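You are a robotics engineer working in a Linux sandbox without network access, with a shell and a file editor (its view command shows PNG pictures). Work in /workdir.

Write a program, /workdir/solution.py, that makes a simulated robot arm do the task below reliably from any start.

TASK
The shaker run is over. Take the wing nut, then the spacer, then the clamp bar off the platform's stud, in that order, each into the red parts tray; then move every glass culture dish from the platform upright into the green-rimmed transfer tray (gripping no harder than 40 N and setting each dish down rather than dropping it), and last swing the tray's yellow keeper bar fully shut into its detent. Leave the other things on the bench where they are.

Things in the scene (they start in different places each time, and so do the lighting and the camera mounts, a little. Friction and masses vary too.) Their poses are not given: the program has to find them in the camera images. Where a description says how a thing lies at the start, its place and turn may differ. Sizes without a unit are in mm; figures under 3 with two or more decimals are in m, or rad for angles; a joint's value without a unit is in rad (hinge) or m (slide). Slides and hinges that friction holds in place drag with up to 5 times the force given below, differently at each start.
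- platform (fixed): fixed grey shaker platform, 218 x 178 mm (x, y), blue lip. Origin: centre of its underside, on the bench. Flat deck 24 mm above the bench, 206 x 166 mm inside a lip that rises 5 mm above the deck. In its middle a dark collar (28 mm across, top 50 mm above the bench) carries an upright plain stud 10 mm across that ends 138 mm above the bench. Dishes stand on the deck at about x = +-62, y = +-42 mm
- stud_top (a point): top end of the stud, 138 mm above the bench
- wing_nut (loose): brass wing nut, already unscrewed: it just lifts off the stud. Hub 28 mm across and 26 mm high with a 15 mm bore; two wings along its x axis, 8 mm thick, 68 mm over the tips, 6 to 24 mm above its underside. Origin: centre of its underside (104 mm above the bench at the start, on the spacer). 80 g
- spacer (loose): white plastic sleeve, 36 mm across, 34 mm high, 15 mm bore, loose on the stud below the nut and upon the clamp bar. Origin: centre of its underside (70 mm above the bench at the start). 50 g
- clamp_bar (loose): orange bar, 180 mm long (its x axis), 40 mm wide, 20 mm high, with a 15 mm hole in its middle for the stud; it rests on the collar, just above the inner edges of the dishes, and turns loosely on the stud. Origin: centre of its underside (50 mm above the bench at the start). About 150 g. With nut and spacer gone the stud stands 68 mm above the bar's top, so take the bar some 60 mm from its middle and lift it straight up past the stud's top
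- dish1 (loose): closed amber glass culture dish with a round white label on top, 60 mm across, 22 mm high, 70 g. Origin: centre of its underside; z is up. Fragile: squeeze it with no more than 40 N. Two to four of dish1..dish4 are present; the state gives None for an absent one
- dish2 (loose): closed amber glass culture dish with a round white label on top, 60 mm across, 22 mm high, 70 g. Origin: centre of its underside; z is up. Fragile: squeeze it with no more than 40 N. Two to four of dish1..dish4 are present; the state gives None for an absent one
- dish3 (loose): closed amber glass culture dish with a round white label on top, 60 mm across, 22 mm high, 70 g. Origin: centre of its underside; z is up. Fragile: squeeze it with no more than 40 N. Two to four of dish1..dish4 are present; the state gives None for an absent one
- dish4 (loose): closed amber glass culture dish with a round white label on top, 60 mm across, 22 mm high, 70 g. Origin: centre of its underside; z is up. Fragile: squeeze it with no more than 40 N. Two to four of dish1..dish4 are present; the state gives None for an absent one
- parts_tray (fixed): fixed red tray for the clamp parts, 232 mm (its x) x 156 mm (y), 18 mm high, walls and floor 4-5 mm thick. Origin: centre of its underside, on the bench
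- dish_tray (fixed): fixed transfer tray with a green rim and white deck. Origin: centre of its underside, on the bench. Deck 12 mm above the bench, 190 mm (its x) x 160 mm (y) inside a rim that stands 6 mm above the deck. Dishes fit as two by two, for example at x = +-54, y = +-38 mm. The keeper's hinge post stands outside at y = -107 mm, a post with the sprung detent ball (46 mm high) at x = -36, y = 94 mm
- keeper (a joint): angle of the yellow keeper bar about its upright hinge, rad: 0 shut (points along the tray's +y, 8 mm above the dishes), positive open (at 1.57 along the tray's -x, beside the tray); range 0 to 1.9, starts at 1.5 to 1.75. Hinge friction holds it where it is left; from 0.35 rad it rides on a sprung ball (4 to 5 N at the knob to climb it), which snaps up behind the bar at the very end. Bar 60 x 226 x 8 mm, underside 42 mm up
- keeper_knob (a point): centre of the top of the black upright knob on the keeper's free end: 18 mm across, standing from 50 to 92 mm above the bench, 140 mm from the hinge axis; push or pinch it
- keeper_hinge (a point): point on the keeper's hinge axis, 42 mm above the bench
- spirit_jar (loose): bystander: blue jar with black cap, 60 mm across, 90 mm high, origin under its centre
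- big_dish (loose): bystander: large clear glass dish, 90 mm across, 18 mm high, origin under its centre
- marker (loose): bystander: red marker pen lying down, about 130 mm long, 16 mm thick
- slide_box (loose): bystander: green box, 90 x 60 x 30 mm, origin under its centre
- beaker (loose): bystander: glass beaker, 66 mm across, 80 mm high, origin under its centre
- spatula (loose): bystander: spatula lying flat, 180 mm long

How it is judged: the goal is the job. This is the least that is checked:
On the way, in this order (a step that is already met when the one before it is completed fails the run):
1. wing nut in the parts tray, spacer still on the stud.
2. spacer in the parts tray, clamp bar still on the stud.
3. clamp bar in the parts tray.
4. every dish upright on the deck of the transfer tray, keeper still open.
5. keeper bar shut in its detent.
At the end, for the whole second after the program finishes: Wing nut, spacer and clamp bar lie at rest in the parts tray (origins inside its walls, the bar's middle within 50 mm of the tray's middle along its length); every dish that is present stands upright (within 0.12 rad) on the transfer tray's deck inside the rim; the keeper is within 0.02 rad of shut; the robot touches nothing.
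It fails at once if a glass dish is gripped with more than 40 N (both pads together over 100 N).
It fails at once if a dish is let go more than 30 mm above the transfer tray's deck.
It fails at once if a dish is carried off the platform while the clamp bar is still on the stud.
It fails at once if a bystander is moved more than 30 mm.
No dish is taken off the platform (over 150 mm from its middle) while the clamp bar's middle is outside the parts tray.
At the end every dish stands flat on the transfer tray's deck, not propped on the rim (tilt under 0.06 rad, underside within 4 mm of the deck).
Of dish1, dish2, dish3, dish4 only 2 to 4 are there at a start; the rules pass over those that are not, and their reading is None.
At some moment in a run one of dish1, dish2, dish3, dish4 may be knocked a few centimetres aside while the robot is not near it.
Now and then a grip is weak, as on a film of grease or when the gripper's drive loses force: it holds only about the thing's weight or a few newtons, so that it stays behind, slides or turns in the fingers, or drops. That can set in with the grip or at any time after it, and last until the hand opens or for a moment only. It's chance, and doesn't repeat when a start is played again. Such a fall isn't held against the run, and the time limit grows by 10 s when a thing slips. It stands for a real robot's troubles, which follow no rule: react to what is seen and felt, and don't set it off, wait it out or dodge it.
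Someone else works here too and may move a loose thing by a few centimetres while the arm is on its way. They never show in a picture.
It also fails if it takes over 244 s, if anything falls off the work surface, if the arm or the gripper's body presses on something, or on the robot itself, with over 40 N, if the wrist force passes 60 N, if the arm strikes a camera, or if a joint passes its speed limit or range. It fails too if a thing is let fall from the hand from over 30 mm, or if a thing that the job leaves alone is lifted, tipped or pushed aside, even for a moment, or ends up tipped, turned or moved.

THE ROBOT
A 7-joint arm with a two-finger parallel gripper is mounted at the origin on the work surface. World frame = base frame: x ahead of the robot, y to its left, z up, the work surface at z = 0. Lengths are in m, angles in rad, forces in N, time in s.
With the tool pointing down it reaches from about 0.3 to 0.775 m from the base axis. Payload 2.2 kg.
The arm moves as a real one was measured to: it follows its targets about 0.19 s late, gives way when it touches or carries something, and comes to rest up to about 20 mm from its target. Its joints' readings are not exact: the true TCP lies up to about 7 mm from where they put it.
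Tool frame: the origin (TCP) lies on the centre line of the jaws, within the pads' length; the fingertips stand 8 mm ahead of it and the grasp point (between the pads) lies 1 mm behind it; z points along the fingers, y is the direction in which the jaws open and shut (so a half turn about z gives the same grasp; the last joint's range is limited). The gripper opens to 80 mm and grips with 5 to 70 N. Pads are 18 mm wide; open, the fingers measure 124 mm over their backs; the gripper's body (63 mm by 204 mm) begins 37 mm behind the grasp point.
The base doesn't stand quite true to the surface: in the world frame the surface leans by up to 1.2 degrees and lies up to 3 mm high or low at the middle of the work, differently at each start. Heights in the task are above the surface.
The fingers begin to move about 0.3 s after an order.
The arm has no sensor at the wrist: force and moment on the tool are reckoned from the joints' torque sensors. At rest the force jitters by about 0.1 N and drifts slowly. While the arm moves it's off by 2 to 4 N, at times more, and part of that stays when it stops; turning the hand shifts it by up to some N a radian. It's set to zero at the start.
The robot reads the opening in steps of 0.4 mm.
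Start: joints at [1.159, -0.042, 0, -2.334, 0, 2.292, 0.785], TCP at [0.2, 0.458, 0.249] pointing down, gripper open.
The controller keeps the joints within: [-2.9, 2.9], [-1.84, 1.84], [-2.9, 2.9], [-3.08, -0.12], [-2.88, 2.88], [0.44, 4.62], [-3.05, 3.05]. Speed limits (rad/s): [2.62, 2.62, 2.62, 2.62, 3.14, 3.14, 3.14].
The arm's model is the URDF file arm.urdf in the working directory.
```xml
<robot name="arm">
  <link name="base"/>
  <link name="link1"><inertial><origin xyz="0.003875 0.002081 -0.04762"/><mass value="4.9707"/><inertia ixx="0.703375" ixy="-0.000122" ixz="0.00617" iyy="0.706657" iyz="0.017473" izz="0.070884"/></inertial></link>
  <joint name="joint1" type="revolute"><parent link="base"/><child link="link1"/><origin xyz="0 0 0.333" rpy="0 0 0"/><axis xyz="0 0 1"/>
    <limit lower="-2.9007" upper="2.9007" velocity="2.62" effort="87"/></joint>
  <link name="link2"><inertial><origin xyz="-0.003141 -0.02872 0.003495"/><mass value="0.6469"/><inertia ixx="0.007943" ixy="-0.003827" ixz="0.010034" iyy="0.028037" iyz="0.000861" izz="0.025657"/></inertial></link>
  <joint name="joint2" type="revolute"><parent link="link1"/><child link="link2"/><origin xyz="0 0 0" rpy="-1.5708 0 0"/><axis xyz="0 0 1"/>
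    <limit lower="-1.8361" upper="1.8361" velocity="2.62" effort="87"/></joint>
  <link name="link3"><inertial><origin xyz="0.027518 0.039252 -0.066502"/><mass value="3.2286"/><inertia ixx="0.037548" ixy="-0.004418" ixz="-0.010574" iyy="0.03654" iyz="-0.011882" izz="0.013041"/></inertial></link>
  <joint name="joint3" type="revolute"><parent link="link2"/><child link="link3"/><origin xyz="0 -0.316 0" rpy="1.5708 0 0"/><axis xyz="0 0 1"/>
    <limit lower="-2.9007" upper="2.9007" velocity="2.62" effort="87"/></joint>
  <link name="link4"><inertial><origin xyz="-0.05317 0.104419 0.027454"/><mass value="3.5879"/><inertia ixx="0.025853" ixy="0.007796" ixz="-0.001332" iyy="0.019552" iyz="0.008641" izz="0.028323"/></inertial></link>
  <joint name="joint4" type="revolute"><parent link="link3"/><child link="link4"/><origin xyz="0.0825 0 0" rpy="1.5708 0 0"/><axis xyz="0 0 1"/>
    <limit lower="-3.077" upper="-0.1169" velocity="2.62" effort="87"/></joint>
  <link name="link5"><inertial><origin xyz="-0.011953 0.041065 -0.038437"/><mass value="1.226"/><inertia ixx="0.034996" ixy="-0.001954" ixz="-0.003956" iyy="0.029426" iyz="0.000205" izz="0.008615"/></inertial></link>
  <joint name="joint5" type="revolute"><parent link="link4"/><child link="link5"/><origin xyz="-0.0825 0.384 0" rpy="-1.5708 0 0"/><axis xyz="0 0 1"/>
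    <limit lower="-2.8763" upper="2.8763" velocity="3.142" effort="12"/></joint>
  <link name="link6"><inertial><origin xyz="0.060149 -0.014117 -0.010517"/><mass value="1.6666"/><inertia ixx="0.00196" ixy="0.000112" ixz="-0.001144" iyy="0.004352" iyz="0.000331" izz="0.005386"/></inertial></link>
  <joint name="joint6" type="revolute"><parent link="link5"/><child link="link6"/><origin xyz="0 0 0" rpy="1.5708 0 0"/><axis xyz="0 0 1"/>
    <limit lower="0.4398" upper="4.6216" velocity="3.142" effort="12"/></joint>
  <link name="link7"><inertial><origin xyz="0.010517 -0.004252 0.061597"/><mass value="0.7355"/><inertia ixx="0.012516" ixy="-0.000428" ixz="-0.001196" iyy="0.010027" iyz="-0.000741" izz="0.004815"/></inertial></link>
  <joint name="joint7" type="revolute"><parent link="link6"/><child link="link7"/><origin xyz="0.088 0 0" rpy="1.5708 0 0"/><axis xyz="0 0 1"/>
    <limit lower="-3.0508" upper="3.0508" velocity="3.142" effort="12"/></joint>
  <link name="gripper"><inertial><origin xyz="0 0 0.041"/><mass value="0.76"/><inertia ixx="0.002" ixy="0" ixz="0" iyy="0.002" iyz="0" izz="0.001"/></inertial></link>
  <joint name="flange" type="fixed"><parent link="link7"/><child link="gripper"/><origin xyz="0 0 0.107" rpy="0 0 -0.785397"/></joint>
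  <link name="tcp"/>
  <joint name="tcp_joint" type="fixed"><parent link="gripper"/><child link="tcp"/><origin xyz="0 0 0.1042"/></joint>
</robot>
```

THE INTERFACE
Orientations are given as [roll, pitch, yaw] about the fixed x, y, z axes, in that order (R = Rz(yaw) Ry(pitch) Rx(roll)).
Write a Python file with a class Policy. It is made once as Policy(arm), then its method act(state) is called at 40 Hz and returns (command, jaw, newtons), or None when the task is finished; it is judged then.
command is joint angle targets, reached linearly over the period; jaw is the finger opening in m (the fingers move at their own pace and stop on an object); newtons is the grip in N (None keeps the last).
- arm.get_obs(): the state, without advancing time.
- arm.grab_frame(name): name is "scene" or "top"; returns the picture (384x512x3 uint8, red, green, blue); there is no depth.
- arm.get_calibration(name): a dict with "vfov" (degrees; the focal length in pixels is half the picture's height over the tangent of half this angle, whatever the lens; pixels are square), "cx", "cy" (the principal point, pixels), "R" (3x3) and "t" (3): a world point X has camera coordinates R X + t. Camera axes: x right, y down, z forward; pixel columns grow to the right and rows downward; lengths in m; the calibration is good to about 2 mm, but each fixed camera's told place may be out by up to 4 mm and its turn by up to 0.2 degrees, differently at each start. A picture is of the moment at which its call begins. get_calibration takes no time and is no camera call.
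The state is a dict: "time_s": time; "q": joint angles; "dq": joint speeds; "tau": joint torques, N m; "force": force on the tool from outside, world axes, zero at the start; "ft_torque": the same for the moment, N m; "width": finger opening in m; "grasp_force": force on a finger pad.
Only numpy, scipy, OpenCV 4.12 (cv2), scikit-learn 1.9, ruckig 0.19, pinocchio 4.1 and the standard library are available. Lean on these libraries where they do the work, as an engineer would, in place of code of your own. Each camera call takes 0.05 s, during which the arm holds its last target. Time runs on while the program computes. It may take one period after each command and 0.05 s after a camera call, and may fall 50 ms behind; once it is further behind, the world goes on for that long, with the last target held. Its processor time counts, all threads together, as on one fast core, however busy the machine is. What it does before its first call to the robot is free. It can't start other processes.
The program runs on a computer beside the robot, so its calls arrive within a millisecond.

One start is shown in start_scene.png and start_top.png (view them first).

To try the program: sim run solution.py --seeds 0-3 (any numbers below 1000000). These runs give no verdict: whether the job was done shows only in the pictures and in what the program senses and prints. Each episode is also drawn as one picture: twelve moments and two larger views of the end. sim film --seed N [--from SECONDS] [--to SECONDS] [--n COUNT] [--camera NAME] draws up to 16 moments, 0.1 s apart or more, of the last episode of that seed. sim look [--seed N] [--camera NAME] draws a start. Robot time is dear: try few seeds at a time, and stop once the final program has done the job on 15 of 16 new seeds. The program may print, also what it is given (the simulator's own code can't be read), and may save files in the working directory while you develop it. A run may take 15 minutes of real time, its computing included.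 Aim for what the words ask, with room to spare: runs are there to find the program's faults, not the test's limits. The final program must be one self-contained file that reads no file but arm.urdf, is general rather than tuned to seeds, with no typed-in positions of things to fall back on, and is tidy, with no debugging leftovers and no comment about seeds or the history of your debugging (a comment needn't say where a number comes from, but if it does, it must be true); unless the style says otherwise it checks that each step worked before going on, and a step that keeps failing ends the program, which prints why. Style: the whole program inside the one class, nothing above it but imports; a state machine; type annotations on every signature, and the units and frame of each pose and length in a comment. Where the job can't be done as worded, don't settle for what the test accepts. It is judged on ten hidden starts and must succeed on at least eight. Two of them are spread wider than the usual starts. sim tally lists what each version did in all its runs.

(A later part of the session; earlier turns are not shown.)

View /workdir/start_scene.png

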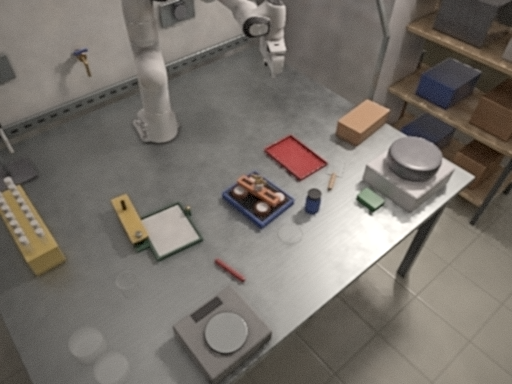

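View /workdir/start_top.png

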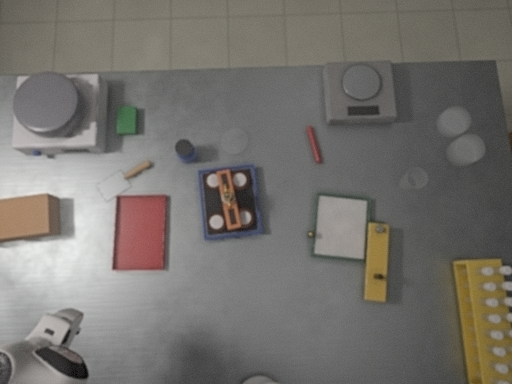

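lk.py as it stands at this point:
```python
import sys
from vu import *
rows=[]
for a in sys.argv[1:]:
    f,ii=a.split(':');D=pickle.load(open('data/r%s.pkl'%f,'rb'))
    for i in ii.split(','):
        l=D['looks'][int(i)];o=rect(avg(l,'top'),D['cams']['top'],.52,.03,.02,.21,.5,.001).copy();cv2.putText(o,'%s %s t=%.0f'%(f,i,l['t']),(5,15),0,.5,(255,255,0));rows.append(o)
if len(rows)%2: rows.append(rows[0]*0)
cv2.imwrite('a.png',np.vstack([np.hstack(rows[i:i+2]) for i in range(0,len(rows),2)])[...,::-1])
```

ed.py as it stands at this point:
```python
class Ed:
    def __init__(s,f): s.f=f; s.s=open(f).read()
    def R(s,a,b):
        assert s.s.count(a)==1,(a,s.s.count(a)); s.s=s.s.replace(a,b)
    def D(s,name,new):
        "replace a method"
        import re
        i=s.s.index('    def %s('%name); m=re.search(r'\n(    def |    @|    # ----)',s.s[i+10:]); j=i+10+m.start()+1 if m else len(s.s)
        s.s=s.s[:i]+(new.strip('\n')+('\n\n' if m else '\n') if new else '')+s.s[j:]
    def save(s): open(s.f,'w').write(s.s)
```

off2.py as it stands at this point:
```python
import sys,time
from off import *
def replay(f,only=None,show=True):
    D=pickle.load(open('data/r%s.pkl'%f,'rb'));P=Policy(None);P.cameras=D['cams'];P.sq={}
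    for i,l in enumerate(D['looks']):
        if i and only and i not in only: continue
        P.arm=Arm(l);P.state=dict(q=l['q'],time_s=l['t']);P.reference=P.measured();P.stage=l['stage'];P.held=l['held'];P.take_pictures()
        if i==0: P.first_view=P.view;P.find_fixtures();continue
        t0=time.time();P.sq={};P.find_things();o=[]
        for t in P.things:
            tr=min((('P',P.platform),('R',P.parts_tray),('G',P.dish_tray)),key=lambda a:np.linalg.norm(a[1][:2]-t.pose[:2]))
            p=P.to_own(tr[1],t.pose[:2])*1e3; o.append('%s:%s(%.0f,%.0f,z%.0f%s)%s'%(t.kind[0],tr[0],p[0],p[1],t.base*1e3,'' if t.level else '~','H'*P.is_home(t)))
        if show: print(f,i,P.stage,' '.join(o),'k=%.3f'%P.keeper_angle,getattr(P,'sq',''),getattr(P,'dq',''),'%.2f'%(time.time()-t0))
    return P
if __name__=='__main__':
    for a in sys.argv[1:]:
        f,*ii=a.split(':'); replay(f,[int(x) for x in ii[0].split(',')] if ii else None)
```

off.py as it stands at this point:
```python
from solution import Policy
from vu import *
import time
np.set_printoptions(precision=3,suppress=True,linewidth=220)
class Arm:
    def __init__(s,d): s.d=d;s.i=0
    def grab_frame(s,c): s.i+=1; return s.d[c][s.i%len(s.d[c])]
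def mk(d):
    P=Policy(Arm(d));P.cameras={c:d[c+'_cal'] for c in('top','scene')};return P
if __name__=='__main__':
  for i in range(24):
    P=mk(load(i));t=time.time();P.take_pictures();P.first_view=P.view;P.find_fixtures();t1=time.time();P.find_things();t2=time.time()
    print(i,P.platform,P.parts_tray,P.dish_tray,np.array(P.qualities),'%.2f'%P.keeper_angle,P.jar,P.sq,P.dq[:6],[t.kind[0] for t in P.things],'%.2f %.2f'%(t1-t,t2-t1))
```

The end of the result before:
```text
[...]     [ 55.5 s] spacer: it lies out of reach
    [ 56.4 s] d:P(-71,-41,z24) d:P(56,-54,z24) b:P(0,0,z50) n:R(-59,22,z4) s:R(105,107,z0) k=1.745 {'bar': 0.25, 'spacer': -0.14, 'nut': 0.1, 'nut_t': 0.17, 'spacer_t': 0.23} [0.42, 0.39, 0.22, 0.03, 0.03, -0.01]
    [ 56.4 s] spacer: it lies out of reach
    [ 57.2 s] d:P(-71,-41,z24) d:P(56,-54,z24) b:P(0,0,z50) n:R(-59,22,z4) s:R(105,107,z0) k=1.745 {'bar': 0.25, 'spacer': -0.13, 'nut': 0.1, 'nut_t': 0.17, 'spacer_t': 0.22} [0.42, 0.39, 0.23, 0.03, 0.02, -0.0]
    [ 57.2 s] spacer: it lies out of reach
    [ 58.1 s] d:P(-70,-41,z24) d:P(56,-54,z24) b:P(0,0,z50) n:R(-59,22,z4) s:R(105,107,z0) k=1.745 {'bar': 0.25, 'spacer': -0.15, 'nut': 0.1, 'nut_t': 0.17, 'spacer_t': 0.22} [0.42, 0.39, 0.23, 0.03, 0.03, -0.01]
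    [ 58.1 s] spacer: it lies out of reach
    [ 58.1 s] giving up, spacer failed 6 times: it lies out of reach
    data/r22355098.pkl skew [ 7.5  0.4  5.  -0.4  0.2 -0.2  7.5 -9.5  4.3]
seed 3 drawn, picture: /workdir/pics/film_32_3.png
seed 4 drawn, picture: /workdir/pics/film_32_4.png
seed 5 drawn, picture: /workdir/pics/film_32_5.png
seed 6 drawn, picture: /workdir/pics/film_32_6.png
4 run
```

```bash
cd /workdir; python lk.py 22362345:2,4,5,9 22358381:5,6 22357636:3,4 22355098:4,3
```

View /workdir/a.png

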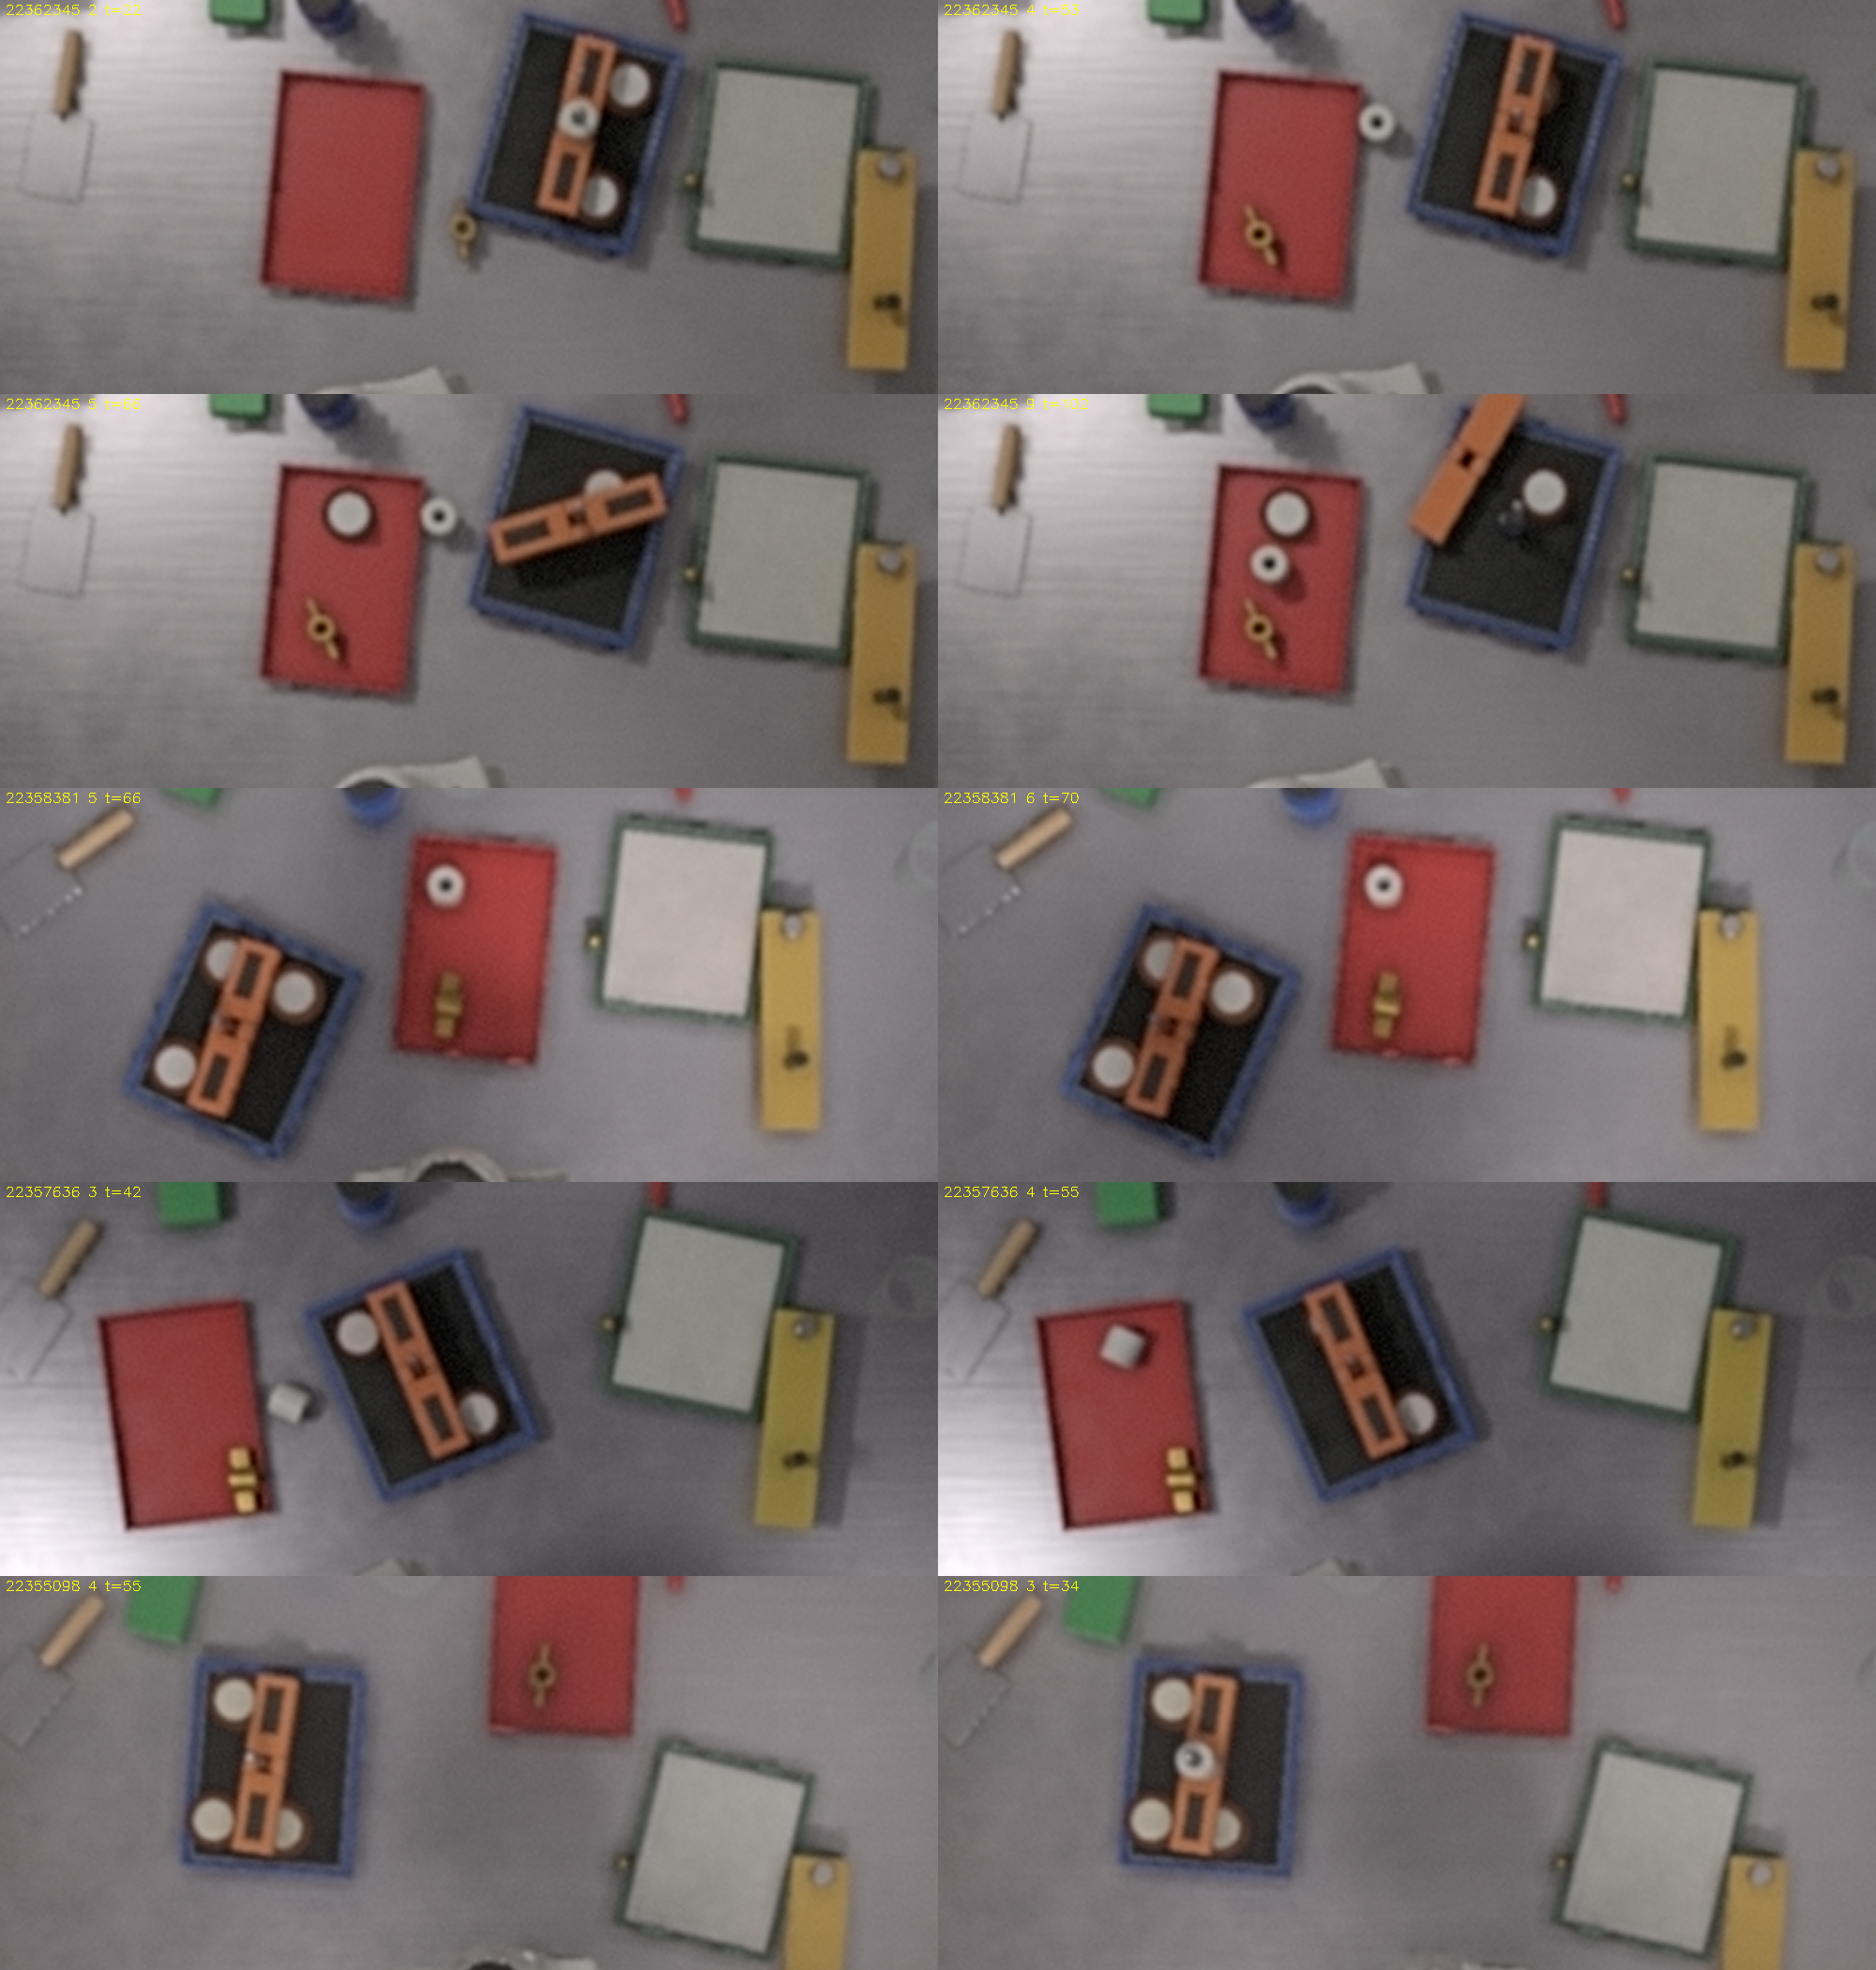

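```bash
cd /workdir; python - <<'E'
from ed import Ed
e=Ed('solution.py');R,D=e.R,e.D
R('''        "nut": [(-0.06, -0.036), (0.06, -0.036), (-0.06, 0.036), (0.06, 0.036)],
        "spacer": [(-0.06, -0.036), (0.06, -0.036), (-0.06, 0.036), (0.06, 0.036)],
''','''        "nut": [(x, y) for x in (-0.063, 0.063) for y in (-0.036, 0.036)],
        "spacer": [(x, y) for x in (-0.063, -0.024, 0.024, 0.063) for y in (-0.039, 0.039)],
''')
R("(0.1, 0.062)","(0.092, 0.055)")
R("(any_way_up and width > 0.015)","(any_way_up and 0.015 < width < 0.052)")
R('''            yield from self.release(opening)
            raise RuntimeError(f"gripped''','''            yield from self.release(opening)
            self.misgrips.append((thing.kind, self.along_ray(thing.pose[:2], hand[2], self.SIGHT)))
            raise RuntimeError(f"gripped''')
R('''        self.unseen = 0  #''','''        self.last_at: dict[str, np.ndarray] = {}  # x, y where each kind was last seen or held
        self.misgrips: list[tuple[str, np.ndarray]] = []  # kind, and x, y where it was not
        self.unseen = 0  #''')
R('''            if self.held and self.state["width"] < 0.45''','''            if self.held:
                self.last_at[self.held.kind] = self.reference[:2]
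            if self.held and self.state["width"] < 0.45''')
R('''                return self.begin(kind, "fetch", self.all_of(kind)[0])
''','''                part = self.choose_part(self.all_of(kind)[0])
                return self.begin(part.kind, "fetch", part)
''')
R('''    def choose_dish(''','''    def nominal_load(self, name: str, along: float = 0.0) -> Record:
        kind = self.KINDS[name]
        return Record(kind=name, width=kind.width, along=along, rise=kind.grasp, refusals=0)

    def choose_part(self, part: Record) -> Record:
        """`part`, or first a small part that has fallen where the bar has to go."""
        if part.kind != "bar" or self.tries["begun nut"] + self.tries["begun spacer"] > 6:
            return part
        bar, self.things = part, [thing for thing in self.things if thing is not part]
        room = self.plan_place(self.nominal_load("bar", self.BAR_GRIP))[1]
        self.things.append(bar)
        small = self.all_of("nut") + self.all_of("spacer")
        nearest = min(small, key=lambda thing: abs(self.to_own(self.parts_tray, thing.pose[:2])[1]))
        return bar if room > 0.001 else nearest

    def choose_dish(''')
R('''        load = Record(kind="dish", width=0.06, along=0.0, rise=self.KINDS["dish"].grasp, refusals=0)
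''','')
R("self.plan_place(load)[1] < 0.005",'self.plan_place(self.nominal_load("dish"))[1] < 0.005')
R("(-0.048, 0.048) if","(-self.BAR_GRIP, self.BAR_GRIP) if")
R('''    PARTS = ("nut", "spacer", "bar")
''','''    PARTS = ("nut", "spacer", "bar")
    BAR_GRIP = 0.048  # m from the bar's middle: as near as the gripper's body may come to the stud
''')
R("        yield from self.travel(hand)\n        goal = self.nearest_turn(self.to_arm(hand))\n","        yield from self.travel(hand, keep_yaw=True)\n        goal = self.to_arm(hand)\n")
D('plan_place','''
    def plan_place(self, load: Record) -> tuple[np.ndarray, float]:
        """The hand that sets a load down in its tray near a preferred place, and its room (m)."""
        slots = np.array(self.SLOTS[load.kind])
        if load.kind == "dish":
            tray, floor, cells = self.dish_tray, self.TRAY_DECK, (19, 14)
            turns = np.pi / 2 + np.array([0, -0.4, 0.4, -0.8, 0.8, np.pi / 2])
            if load.refusals >= 2:  # it must sit badly in the fingers: back, for a new grip
                tray, floor = self.platform, self.PLATFORM_DECK
        elif load.kind == "bar":
            tray, floor, cells, turns = self.parts_tray, self.PARTS_FLOOR, (2, 15), np.zeros(1)
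        else:
            tray, floor, cells = self.parts_tray, self.PARTS_FLOOR, (27, 15)
            turns = np.array([0.0, np.pi / 2])
            # The small parts share one long side of the tray and leave the other to the bar.
            side = sum(self.to_own(tray, thing.pose[:2])[1] for thing in self.things
                       if thing.kind in self.PARTS and self.is_home(thing))
            slots = slots[slots[:, 1] * side >= 0]
        yaws = [self.nearest_turn(np.r_[tray[:2], 0, tray[2] + turn])[3] for turn in turns]
        if load.kind == "bar":  # held off its middle, so a half turn gives another hand
            yaws += [yaw for yaw in (yaws[0] - np.pi, yaws[0] + np.pi)
                     if abs(yaw - self.neutral_yaw(tray)) < self.YAW_RANGE - 0.1]

        # Places 3 mm apart near the preferred ones and 6 mm apart elsewhere, in the tray's frame.
        index = np.mgrid[-cells[0]:cells[0] + 1, -cells[1]:cells[1] + 1].reshape(2, -1).T
        astray = np.linalg.norm(0.003 * index[:, None] - slots, axis=2)
        astray = (astray + 0.004 * (slots[:, 1] < 0)).min(axis=1)  # +y first: away from the keeper
        keep = (astray < 0.018) | np.all(index % 2 == 0, axis=1)
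        places, astray = self.from_own(tray, 0.003 * index[keep]), astray[keep]

        z = floor + load.rise
        hands = np.concatenate([np.c_[places - load.along * np.array([np.cos(yaw), np.sin(yaw)]),
                                      np.tile([z, yaw], (len(places), 1))] for yaw in yaws])
        room = self.clearance(self.relief(), hands, z, load.width + self.LET_GO, load)
        reach = np.linalg.norm(hands[:, :2], axis=1)
        score = (np.minimum(room, 0.009) - 0.15 * np.tile(astray, len(yaws))
                 - 0.002 * np.abs(hands[:, 3] - yaws[0]).clip(max=1.0)
                 - 0.004 * reach - np.maximum(reach - 0.75, 0))
        best = np.argmax(score)
        return hands[best], room[best]
''')
R("< 2.75]","< self.YAW_RANGE]")
R("    # Widest opening,","    YAW_RANGE = 2.75  # rad that the hand may turn either way from the last joint's middle\n    # Widest opening,")
D('travel','''
    def travel(self, hand: np.ndarray, keep_yaw: bool = False, precise: bool = True) -> Steps:
        """Go up, then across to above `hand`. A load is kept low, in case it falls."""
        start = self.to_bench(self.reference)
        yaw = hand[3] if keep_yaw else self.nearest_turn(hand)[3]
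        speed = 0.3 if self.held else 0.35
        way = self.profile(start, np.r_[hand[:2], start[2], yaw], [speed] * 3 + [1.3], [1.0] * 3 + [4.0])
        if self.held:
            way = np.pad(way, ((12, 12), (0, 0)), mode="edge")
            way[:, 2] = self.carrying_heights(way)
        else:
            way[:, 2] = max(self.TRAVEL, start[2])
        yield from self.rise(way[0, 2])
        way[:, 2] += np.linspace(self.to_bench(self.reference)[2] - way[0, 2], 0, len(way))
        if (yield from self.follow(self.to_arm(point) for point in way)):
            raise RuntimeError("bumped into something on the way")
        yield from self.settle() if precise else self.hold(0.2)

    def carrying_heights(self, way: np.ndarray) -> np.ndarray:
        """Smooth heights of the grasp point that take hand and load clear along `way`."""
        load, relief = self.held, self.relief()
        heights = np.full(len(way), 0.165 + load.rise)
        # The bar stays high, since it may sag in the fingers.
        for underside in (0.152,) if load.kind == "bar" else (0.152, 0.125, 0.105, 0.085, 0.06):
            z = underside + load.rise
            heights[self.clearance(relief, way, z - 0.01, load.width, load) > 0.015] = z
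        heights = ndimage.maximum_filter1d(heights, 25, mode="nearest")
        for _ in range(2):
            heights = ndimage.uniform_filter1d(heights, 13, mode="nearest")
        return heights
''')
R("    def profile(self, start: Any, goal: Any,","    def profile(self, start: Any, goal: Any,")
D('find_things','''
    def find_things(self) -> None:
        """Find every loose thing, and then what each one rests on."""
        self.find_keeper()
        self.find_jar()
        known, self.things = self.things, []
        # Only where the picture has changed since the start can a thing have come to lie.
        change = ndimage.uniform_filter(self.sample(self.view["change"], self.GRID, self.SIGHT), 5)
        changed = (ndimage.maximum_filter(change, 21) > 0.12) & ~self.hidden_at_first
        allowed = changed & ~self.hidden_by_arm() & (np.linalg.norm(self.GRID, axis=2) > 0.28)
        for pose in (self.platform, self.parts_tray, self.dish_tray):
            allowed |= self.within(pose, (0.105, 0.08, 0))

        seated, found, free = [], {}, allowed.copy()
        for index, kind in reversed(list(enumerate(self.PARTS))):
            if self.held and self.held.kind == kind:
                continue
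            part = self.find_on_stud(kind, sure=index > self.stage) if index >= self.stage else None
            pose = part.pose if part else self.find_part(kind, free)
            if pose is None and index < self.stage:  # it is home, but something covers it
                pose = next((thing.pose for thing in known if thing.kind == kind), None)
            if pose is None:
                continue
            self.last_at[kind] = pose[:2]
            if part:
                seated.append(part)
            else:
                found[kind] = pose
                half_x, half_y, radius = self.KINDS[kind].shape[0]
                free &= ~self.within(pose, (half_x + 0.006, half_y + 0.006, radius))

        for pose in (found.get("spacer"), self.platform):  # the spacer can look like a label
            if pose is not None:
                allowed &= ~self.within(pose, (0.028,) * 3)
        if self.keeper_angle < self.KEEPER_OPEN:  # the keeper covers the dishes in the tray
            allowed &= ~self.within(self.dish_tray, (0.085, 0.07, 0))
        for pose in self.find_dishes(allowed):
            self.things.append(self.lying("dish", pose))
        self.things += seated
        for kind in self.PARTS:
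            if kind in found:
                self.things.append(self.lying(kind, found[kind]))
''')
R("        self.first_view = self.view\n","        self.first_view, self.hidden_at_first = self.view, self.hidden_by_arm()\n")
R("        self.view: dict[str, np.ndarray] = {}\n","        self.hidden_at_first = np.zeros(0, bool)\n        self.view: dict[str, np.ndarray] = {}\n")
R("0.035) for side in (-0.07, 0, 0.07)]","0.05) for side in (-0.07, 0, 0.07)]")
R("(point, 0.055) for point in np.linspace(a, b, 4)","(point, 0.07) for point in np.linspace(a, b, 4)")
D('find_part','''
    def find_part(self, name: str, allowed: np.ndarray) -> np.ndarray | None:
        """Pose at height SIGHT of a part off the stud, sought round where it last was."""
        shape, last = self.KINDS[name].shape, self.last_at.get(name, self.platform[:2])
        allowed = allowed & (np.linalg.norm(self.GRID - last, axis=2) < 0.3)
        tray = self.within(self.parts_tray, (0.116, 0.078, 0))
        platform = self.within(self.platform, (0.109, 0.089, 0))
        # Attempts as colour map, shape, where and least quality. The bar may lie on its side.
        # On a glaring bench the spacer shows only as a change.
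        attempts = {
            "nut": [("yellow", shape, tray, 0.07), ("yellow", shape, ~tray, 0.07)],
            "spacer": [("white", shape, tray, 0.2), ("white", shape, ~(tray | platform), 0.12),
                       ("change", shape, platform, 0.25), ("change", shape, ~(tray | platform), 0.05)],
            "bar": [("orange", shape, True, 0.1), ("orange", [(0.09, 0.011, 0)], True, 0.1),
                    ("orange", shape, True, 0.04)],
        }[name]
        turns, count = {"nut": (12, 2), "spacer": (1, 4), "bar": (24, 1)}[name]
        options = []
        for rank, (colour, outline, where, least) in enumerate(attempts):
            model = (self.view[colour], outline, self.SIGHT, (0.01, 0.008))
            for rough in self.search(*model, turns, count, allowed & where):
                pose, quality = self.fit(*model, rough)
                misses = sum(kind == name and np.linalg.norm(xy - pose[:2]) < 0.02 for kind, xy in self.misgrips)
                if quality > least:
                    options.append(((misses, rank, np.linalg.norm(pose[:2] - last) - 0.3 * quality), pose))
                    self.sq[name + "_t"] = (rank, round(quality, 2))
            if any(order[0] == 0 for order, _ in options):
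                break
        return min(options, key=lambda option: option[0])[1] if options else None
''')
D('is_label','')
R('''        rough = self.search(*cap, 1, 1, off_platform & (blue > 0.02))
        self.jar = rough[0] if rough else None''','''        pose, quality = self.best_fit(*cap, self.search(*cap, 1, 3, off_platform & (blue > 0.02)))
        self.jq = quality
        self.jar = pose if quality > 0.03 else None''')
R("self.GRID, 0.04) > 0.6), 25)","self.GRID, 0.04) > 0.45), 25)")
R('''self.distance([(0.109, 0.089, 0)], self.to_own(self.platform, self.GRID)) > 0.025''','''~self.within(self.platform, (0.135, 0.115, 0)) & (np.linalg.norm(self.GRID, axis=2) > 0.35)''')
e.save()
e=Ed('off2.py')
e.R("P.first_view=P.view;","P.first_view=P.view;P.hidden_at_first=P.hidden_by_arm();")
e.R("        t0=time.time();","        P.last_at.update(l.get('last_at',{}));t0=time.time();")
e.save()
e=Ed('dev.py');e.R("stud=s.stud_measured","last_at=dict(s.last_at)");e.save()
E
OMP_NUM_THREADS=1 python off2.py 22326811:5,8 22362345:2,4,5,9 22358381:2,4,5,6 22357636:3,4,6 22355098:4,3
cat > jb.py <<'E'
from off import *
from scipy import ndimage
T=[]
for i in range(24):
    d=load(i);P=mk(d);P.take_pictures();P.find_fixtures();P.find_jar()
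    im=avg(d,'top').copy();k=d['top_cal']
    L=P.view['light'];ridge=np.abs(ndimage.gaussian_filter(L,.6)-ndimage.gaussian_filter(L,2.5))
    t=P.dish_tray;u,v=np.mgrid[.26:-.14:-.0015,.1:-.36:-.0015];X=P.from_own(t,np.dstack([u,v]));uv=proj(k,np.dstack([X,u*0+.08])).astype(np.float32)
    o=cv2.remap(im,uv[...,0],uv[...,1],cv2.INTER_CUBIC).astype(float);m=cv2.GaussianBlur(o,(0,0),12);o=np.clip(128+(o-m)*4,0,255).astype(np.uint8)
    cv2.rectangle(o,(int((.1-.073)/.0015),int((.26-.155)/.0015)),(int((.1+.068)/.0015),400),(255,0,0));T.append(o)
    print(i,P.jar,round(P.jq,2),None if P.jar is None else P.to_own(P.platform,P.jar[:2]))
cv2.imwrite('a.png',np.vstack([np.hstack(T[i*6:i*6+6]) for i in range(4)])[...,::-1])
E
python jb.py
```

View /workdir/a.png

```text
22326811 5 3 d:G(-47,-32,z12)H d:P(-54,21,z24) d:P(-64,-42,z24) d:P(60,-40,z24) n:R(76,-41,z4)H b:R(-7,-39,z31~) k=1.702 {'bar_t': (0, 0.38), 'nut_t': (0, 0.12)} [0.71, 0.69, 0.64, 0.37, 0.28, 0.08] 0.71
22326811 8 3 d:R(-58,38,z4) d:G(-47,-32,z12)H d:G(55,41,z12)H d:G(55,-26,z12)H n:R(60,23,z4)H s:G(-50,47,z12) b:R(-4,-31,z4)H k=1.701 {'bar_t': (0, 0.37), 'spacer_t': (1, 0.17), 'nut_t': (0, 0.12)} [0.43, 0.39, 0.37, 0.29, 0.08, -0.02] 0.66
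22362345 2 0 d:P(-3,-0,z70~) d:P(-60,43,z24) b:P(0,0,z50) s:P(0,0,z70) n:P(87,-3,z70) k=1.644 {'bar': 0.15, 'spacer': 0.5, 'nut': 0.09, 'nut_t': (1, 0.14)} [0.43, 0.32, 0.19, 0.1, 0.04, -0.0] 0.45
22362345 4 1 b:P(0,0,z50) n:R(-57,14,z4)H s:R(72,-97,z0) k=1.644 {'bar': 0.3, 'spacer': 0.06, 'spacer_t': (1, 0.3), 'nut_t': (0, 0.31)} [0.17, 0.11, 0.09, 0.04, 0.02, 0.02] 0.40
22362345 5 1 b:P(0,0,z50) n:R(-57,14,z4)H s:R(64,-5,z4)H k=1.645 {'bar': 0.28, 'spacer': -0.13, 'spacer_t': (0, 0.51), 'nut_t': (0, 0.31)} [0.12, 0.07, 0.07, 0.06, 0.05, -0.11] 0.36
22362345 9 2 d:R(14,11,z4) d:P(-40,22,z24) n:R(-57,14,z4)H s:R(63,-5,z4)H b:P(-50,-64,z29~) k=1.645 {'bar': 0.0, 'bar_t': (0, 0.39), 'spacer_t': (0, 0.58), 'nut_t': (0, 0.31)} [0.7, 0.29, 0.11, 0.04, 0.0, 0.0] 0.60
22358381 2 0 d:P(-63,-40,z24) d:P(60,-45,z24) d:P(-61,39,z24) b:P(0,0,z50) s:P(0,0,z70) n:P(-29,136,z0) k=1.698 {'bar': 0.16, 'spacer': 0.5, 'nut': 0.11, 'nut_t': (0, 0.28)} [0.55, 0.49, 0.26, 0.04, 0.02, 0.0] 0.39
22358381 4 1 d:P(-63,-40,z24) d:P(-61,39,z24) d:P(60,-45,z24) b:P(0,0,z50) s:P(0,0,z70) n:R(-66,21,z4)H k=1.698 {'bar': 0.15, 'spacer': 0.45, 'nut_t': (0, 0.29)} [0.48, 0.48, 0.27, 0.04, 0.03, -0.0] 0.37
22358381 5 1 d:P(-63,-40,z24) d:P(60,-45,z24) d:P(-61,39,z24) b:P(0,0,z50) n:R(-67,21,z4)H s:R(59,37,z4)H k=1.698 {'bar': 0.29, 'spacer': -0.24, 'spacer_t': (0, 0.56), 'nut_t': (0, 0.26)} [0.51, 0.48, 0.28, 0.06, 0.05, 0.03] 0.42
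22358381 6 1 d:P(-63,-41,z24) d:P(60,-44,z24) d:P(-61,39,z24) b:P(0,0,z50) n:R(-66,21,z4)H s:R(59,37,z4)H k=1.698 {'bar': 0.23, 'spacer': -0.09, 'spacer_t': (0, 0.54), 'nut_t': (0, 0.29)} [0.52, 0.45, 0.27, 0.04, 0.04, 0.01] 0.45
22357636 3 1 d:P(-63,-40,z24) d:P(63,44,z24) b:P(0,0,z50) n:R(-81,-57,z4) s:R(-7,-113,z0) k=1.679 {'bar': 0.37, 'spacer': 0.07, 'spacer_t': (1, 0.27), 'nut_t': (0, 0.32)} [0.59, 0.24, 0.07, 0.07, 0.06, 0.06] 0.49
22357636 4 1 b:P(0,0,z50) n:R(-81,-57,z4) s:R(66,-17,z4)H k=1.679 {'bar': 0.37, 'spacer': 0.08, 'spacer_t': (0, 0.49), 'nut_t': (0, 0.32)} [0.24, 0.07, 0.07, 0.06, 0.05, 0.03] 0.40
22357636 6 1 b:P(0,0,z50) n:R(-81,-57,z4) s:R(66,-17,z4)H k=1.679 {'bar': 0.34, 'spacer': 0.06, 'spacer_t': (0, 0.49), 'nut_t': (0, 0.32)} [0.24, 0.08, 0.06, 0.06, 0.02, 0.02] 0.38
22355098 3 0 d:P(-71,-41,z24) d:P(56,-54,z24) b:P(0,0,z50) s:P(0,0,z70) n:R(-59,22,z4)H k=1.745 {'bar': 0.14, 'spacer': 0.42, 'nut': 0.1, 'nut_t': (0, 0.18)} [0.42, 0.4, 0.23, 0.04, 0.0, -0.01] 0.37
22355098 4 1 d:P(-70,-42,z24) d:P(56,-54,z24) b:P(0,0,z50) n:R(-59,22,z4)H k=1.745 {'bar': 0.25, 'spacer': -0.13, 'nut_t': (0, 0.17)} [0.42, 0.39, 0.22, 0.03, 0.03, 0.0] 0.48
0 [0.74  0.233 0.011] 0.32 [-0.232 -0.007]
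1 [0.768 0.206 0.037] 0.24 [-0.217 -0.197]
2 [0.782 0.173 0.055] 0.2 [-0.303  0.094]
3 [0.694 0.164 0.079] 0.13 [-0.038 -0.266]
4 [0.726 0.133 0.018] 0.26 [-0.291  0.024]
5 [0.714 0.138 0.065] 0.21 [ 0.198 -0.022]
6 [0.787 0.221 0.047] 0.19 [-0.267 -0.003]
7 [0.771 0.17  0.223] 0.28 [-0.11  -0.129]
8 [0.811 0.154 0.062] 0.24 [ 0.209 -0.021]
9 [ 0.778  0.139 -0.026] 0.27 [-0.309 -0.014]
10 [ 0.773  0.161 -0.013] 0.17 [ 0.284 -0.105]
11 [ 0.787  0.198 -0.001] 0.36 [-0.37   0.073]
12 [ 0.762  0.176 -0.027] 0.25 [0.133 0.203]
13 [0.76  0.172 0.011] 0.22 [-0.22  -0.191]
14 [0.726 0.12  0.082] 0.16 [ 0.204 -0.145]
15 [0.794 0.114 0.07 ] 0.23 [ 0.318 -0.014]
16 [0.772 0.137 0.087] 0.18 [-0.33  -0.055]
17 [0.763 0.149 0.019] 0.19 [ 0.302 -0.1  ]
18 [0.692 0.177 0.052] 0.09 [0.167 0.084]
19 [ 0.694  0.151 -0.024] 0.1 [-0.01  -0.191]
20 [ 0.772  0.202 -0.132] 0.31 [0.26 0.04]
21 [0.733 0.15  0.32 ] 0.09 [ 0.231 -0.072]
22 [0.745 0.154 0.331] 0.21 [ 0.243 -0.01 ]
23 [0.746 0.144 0.043] 0.15 [-0.222  0.032]
```

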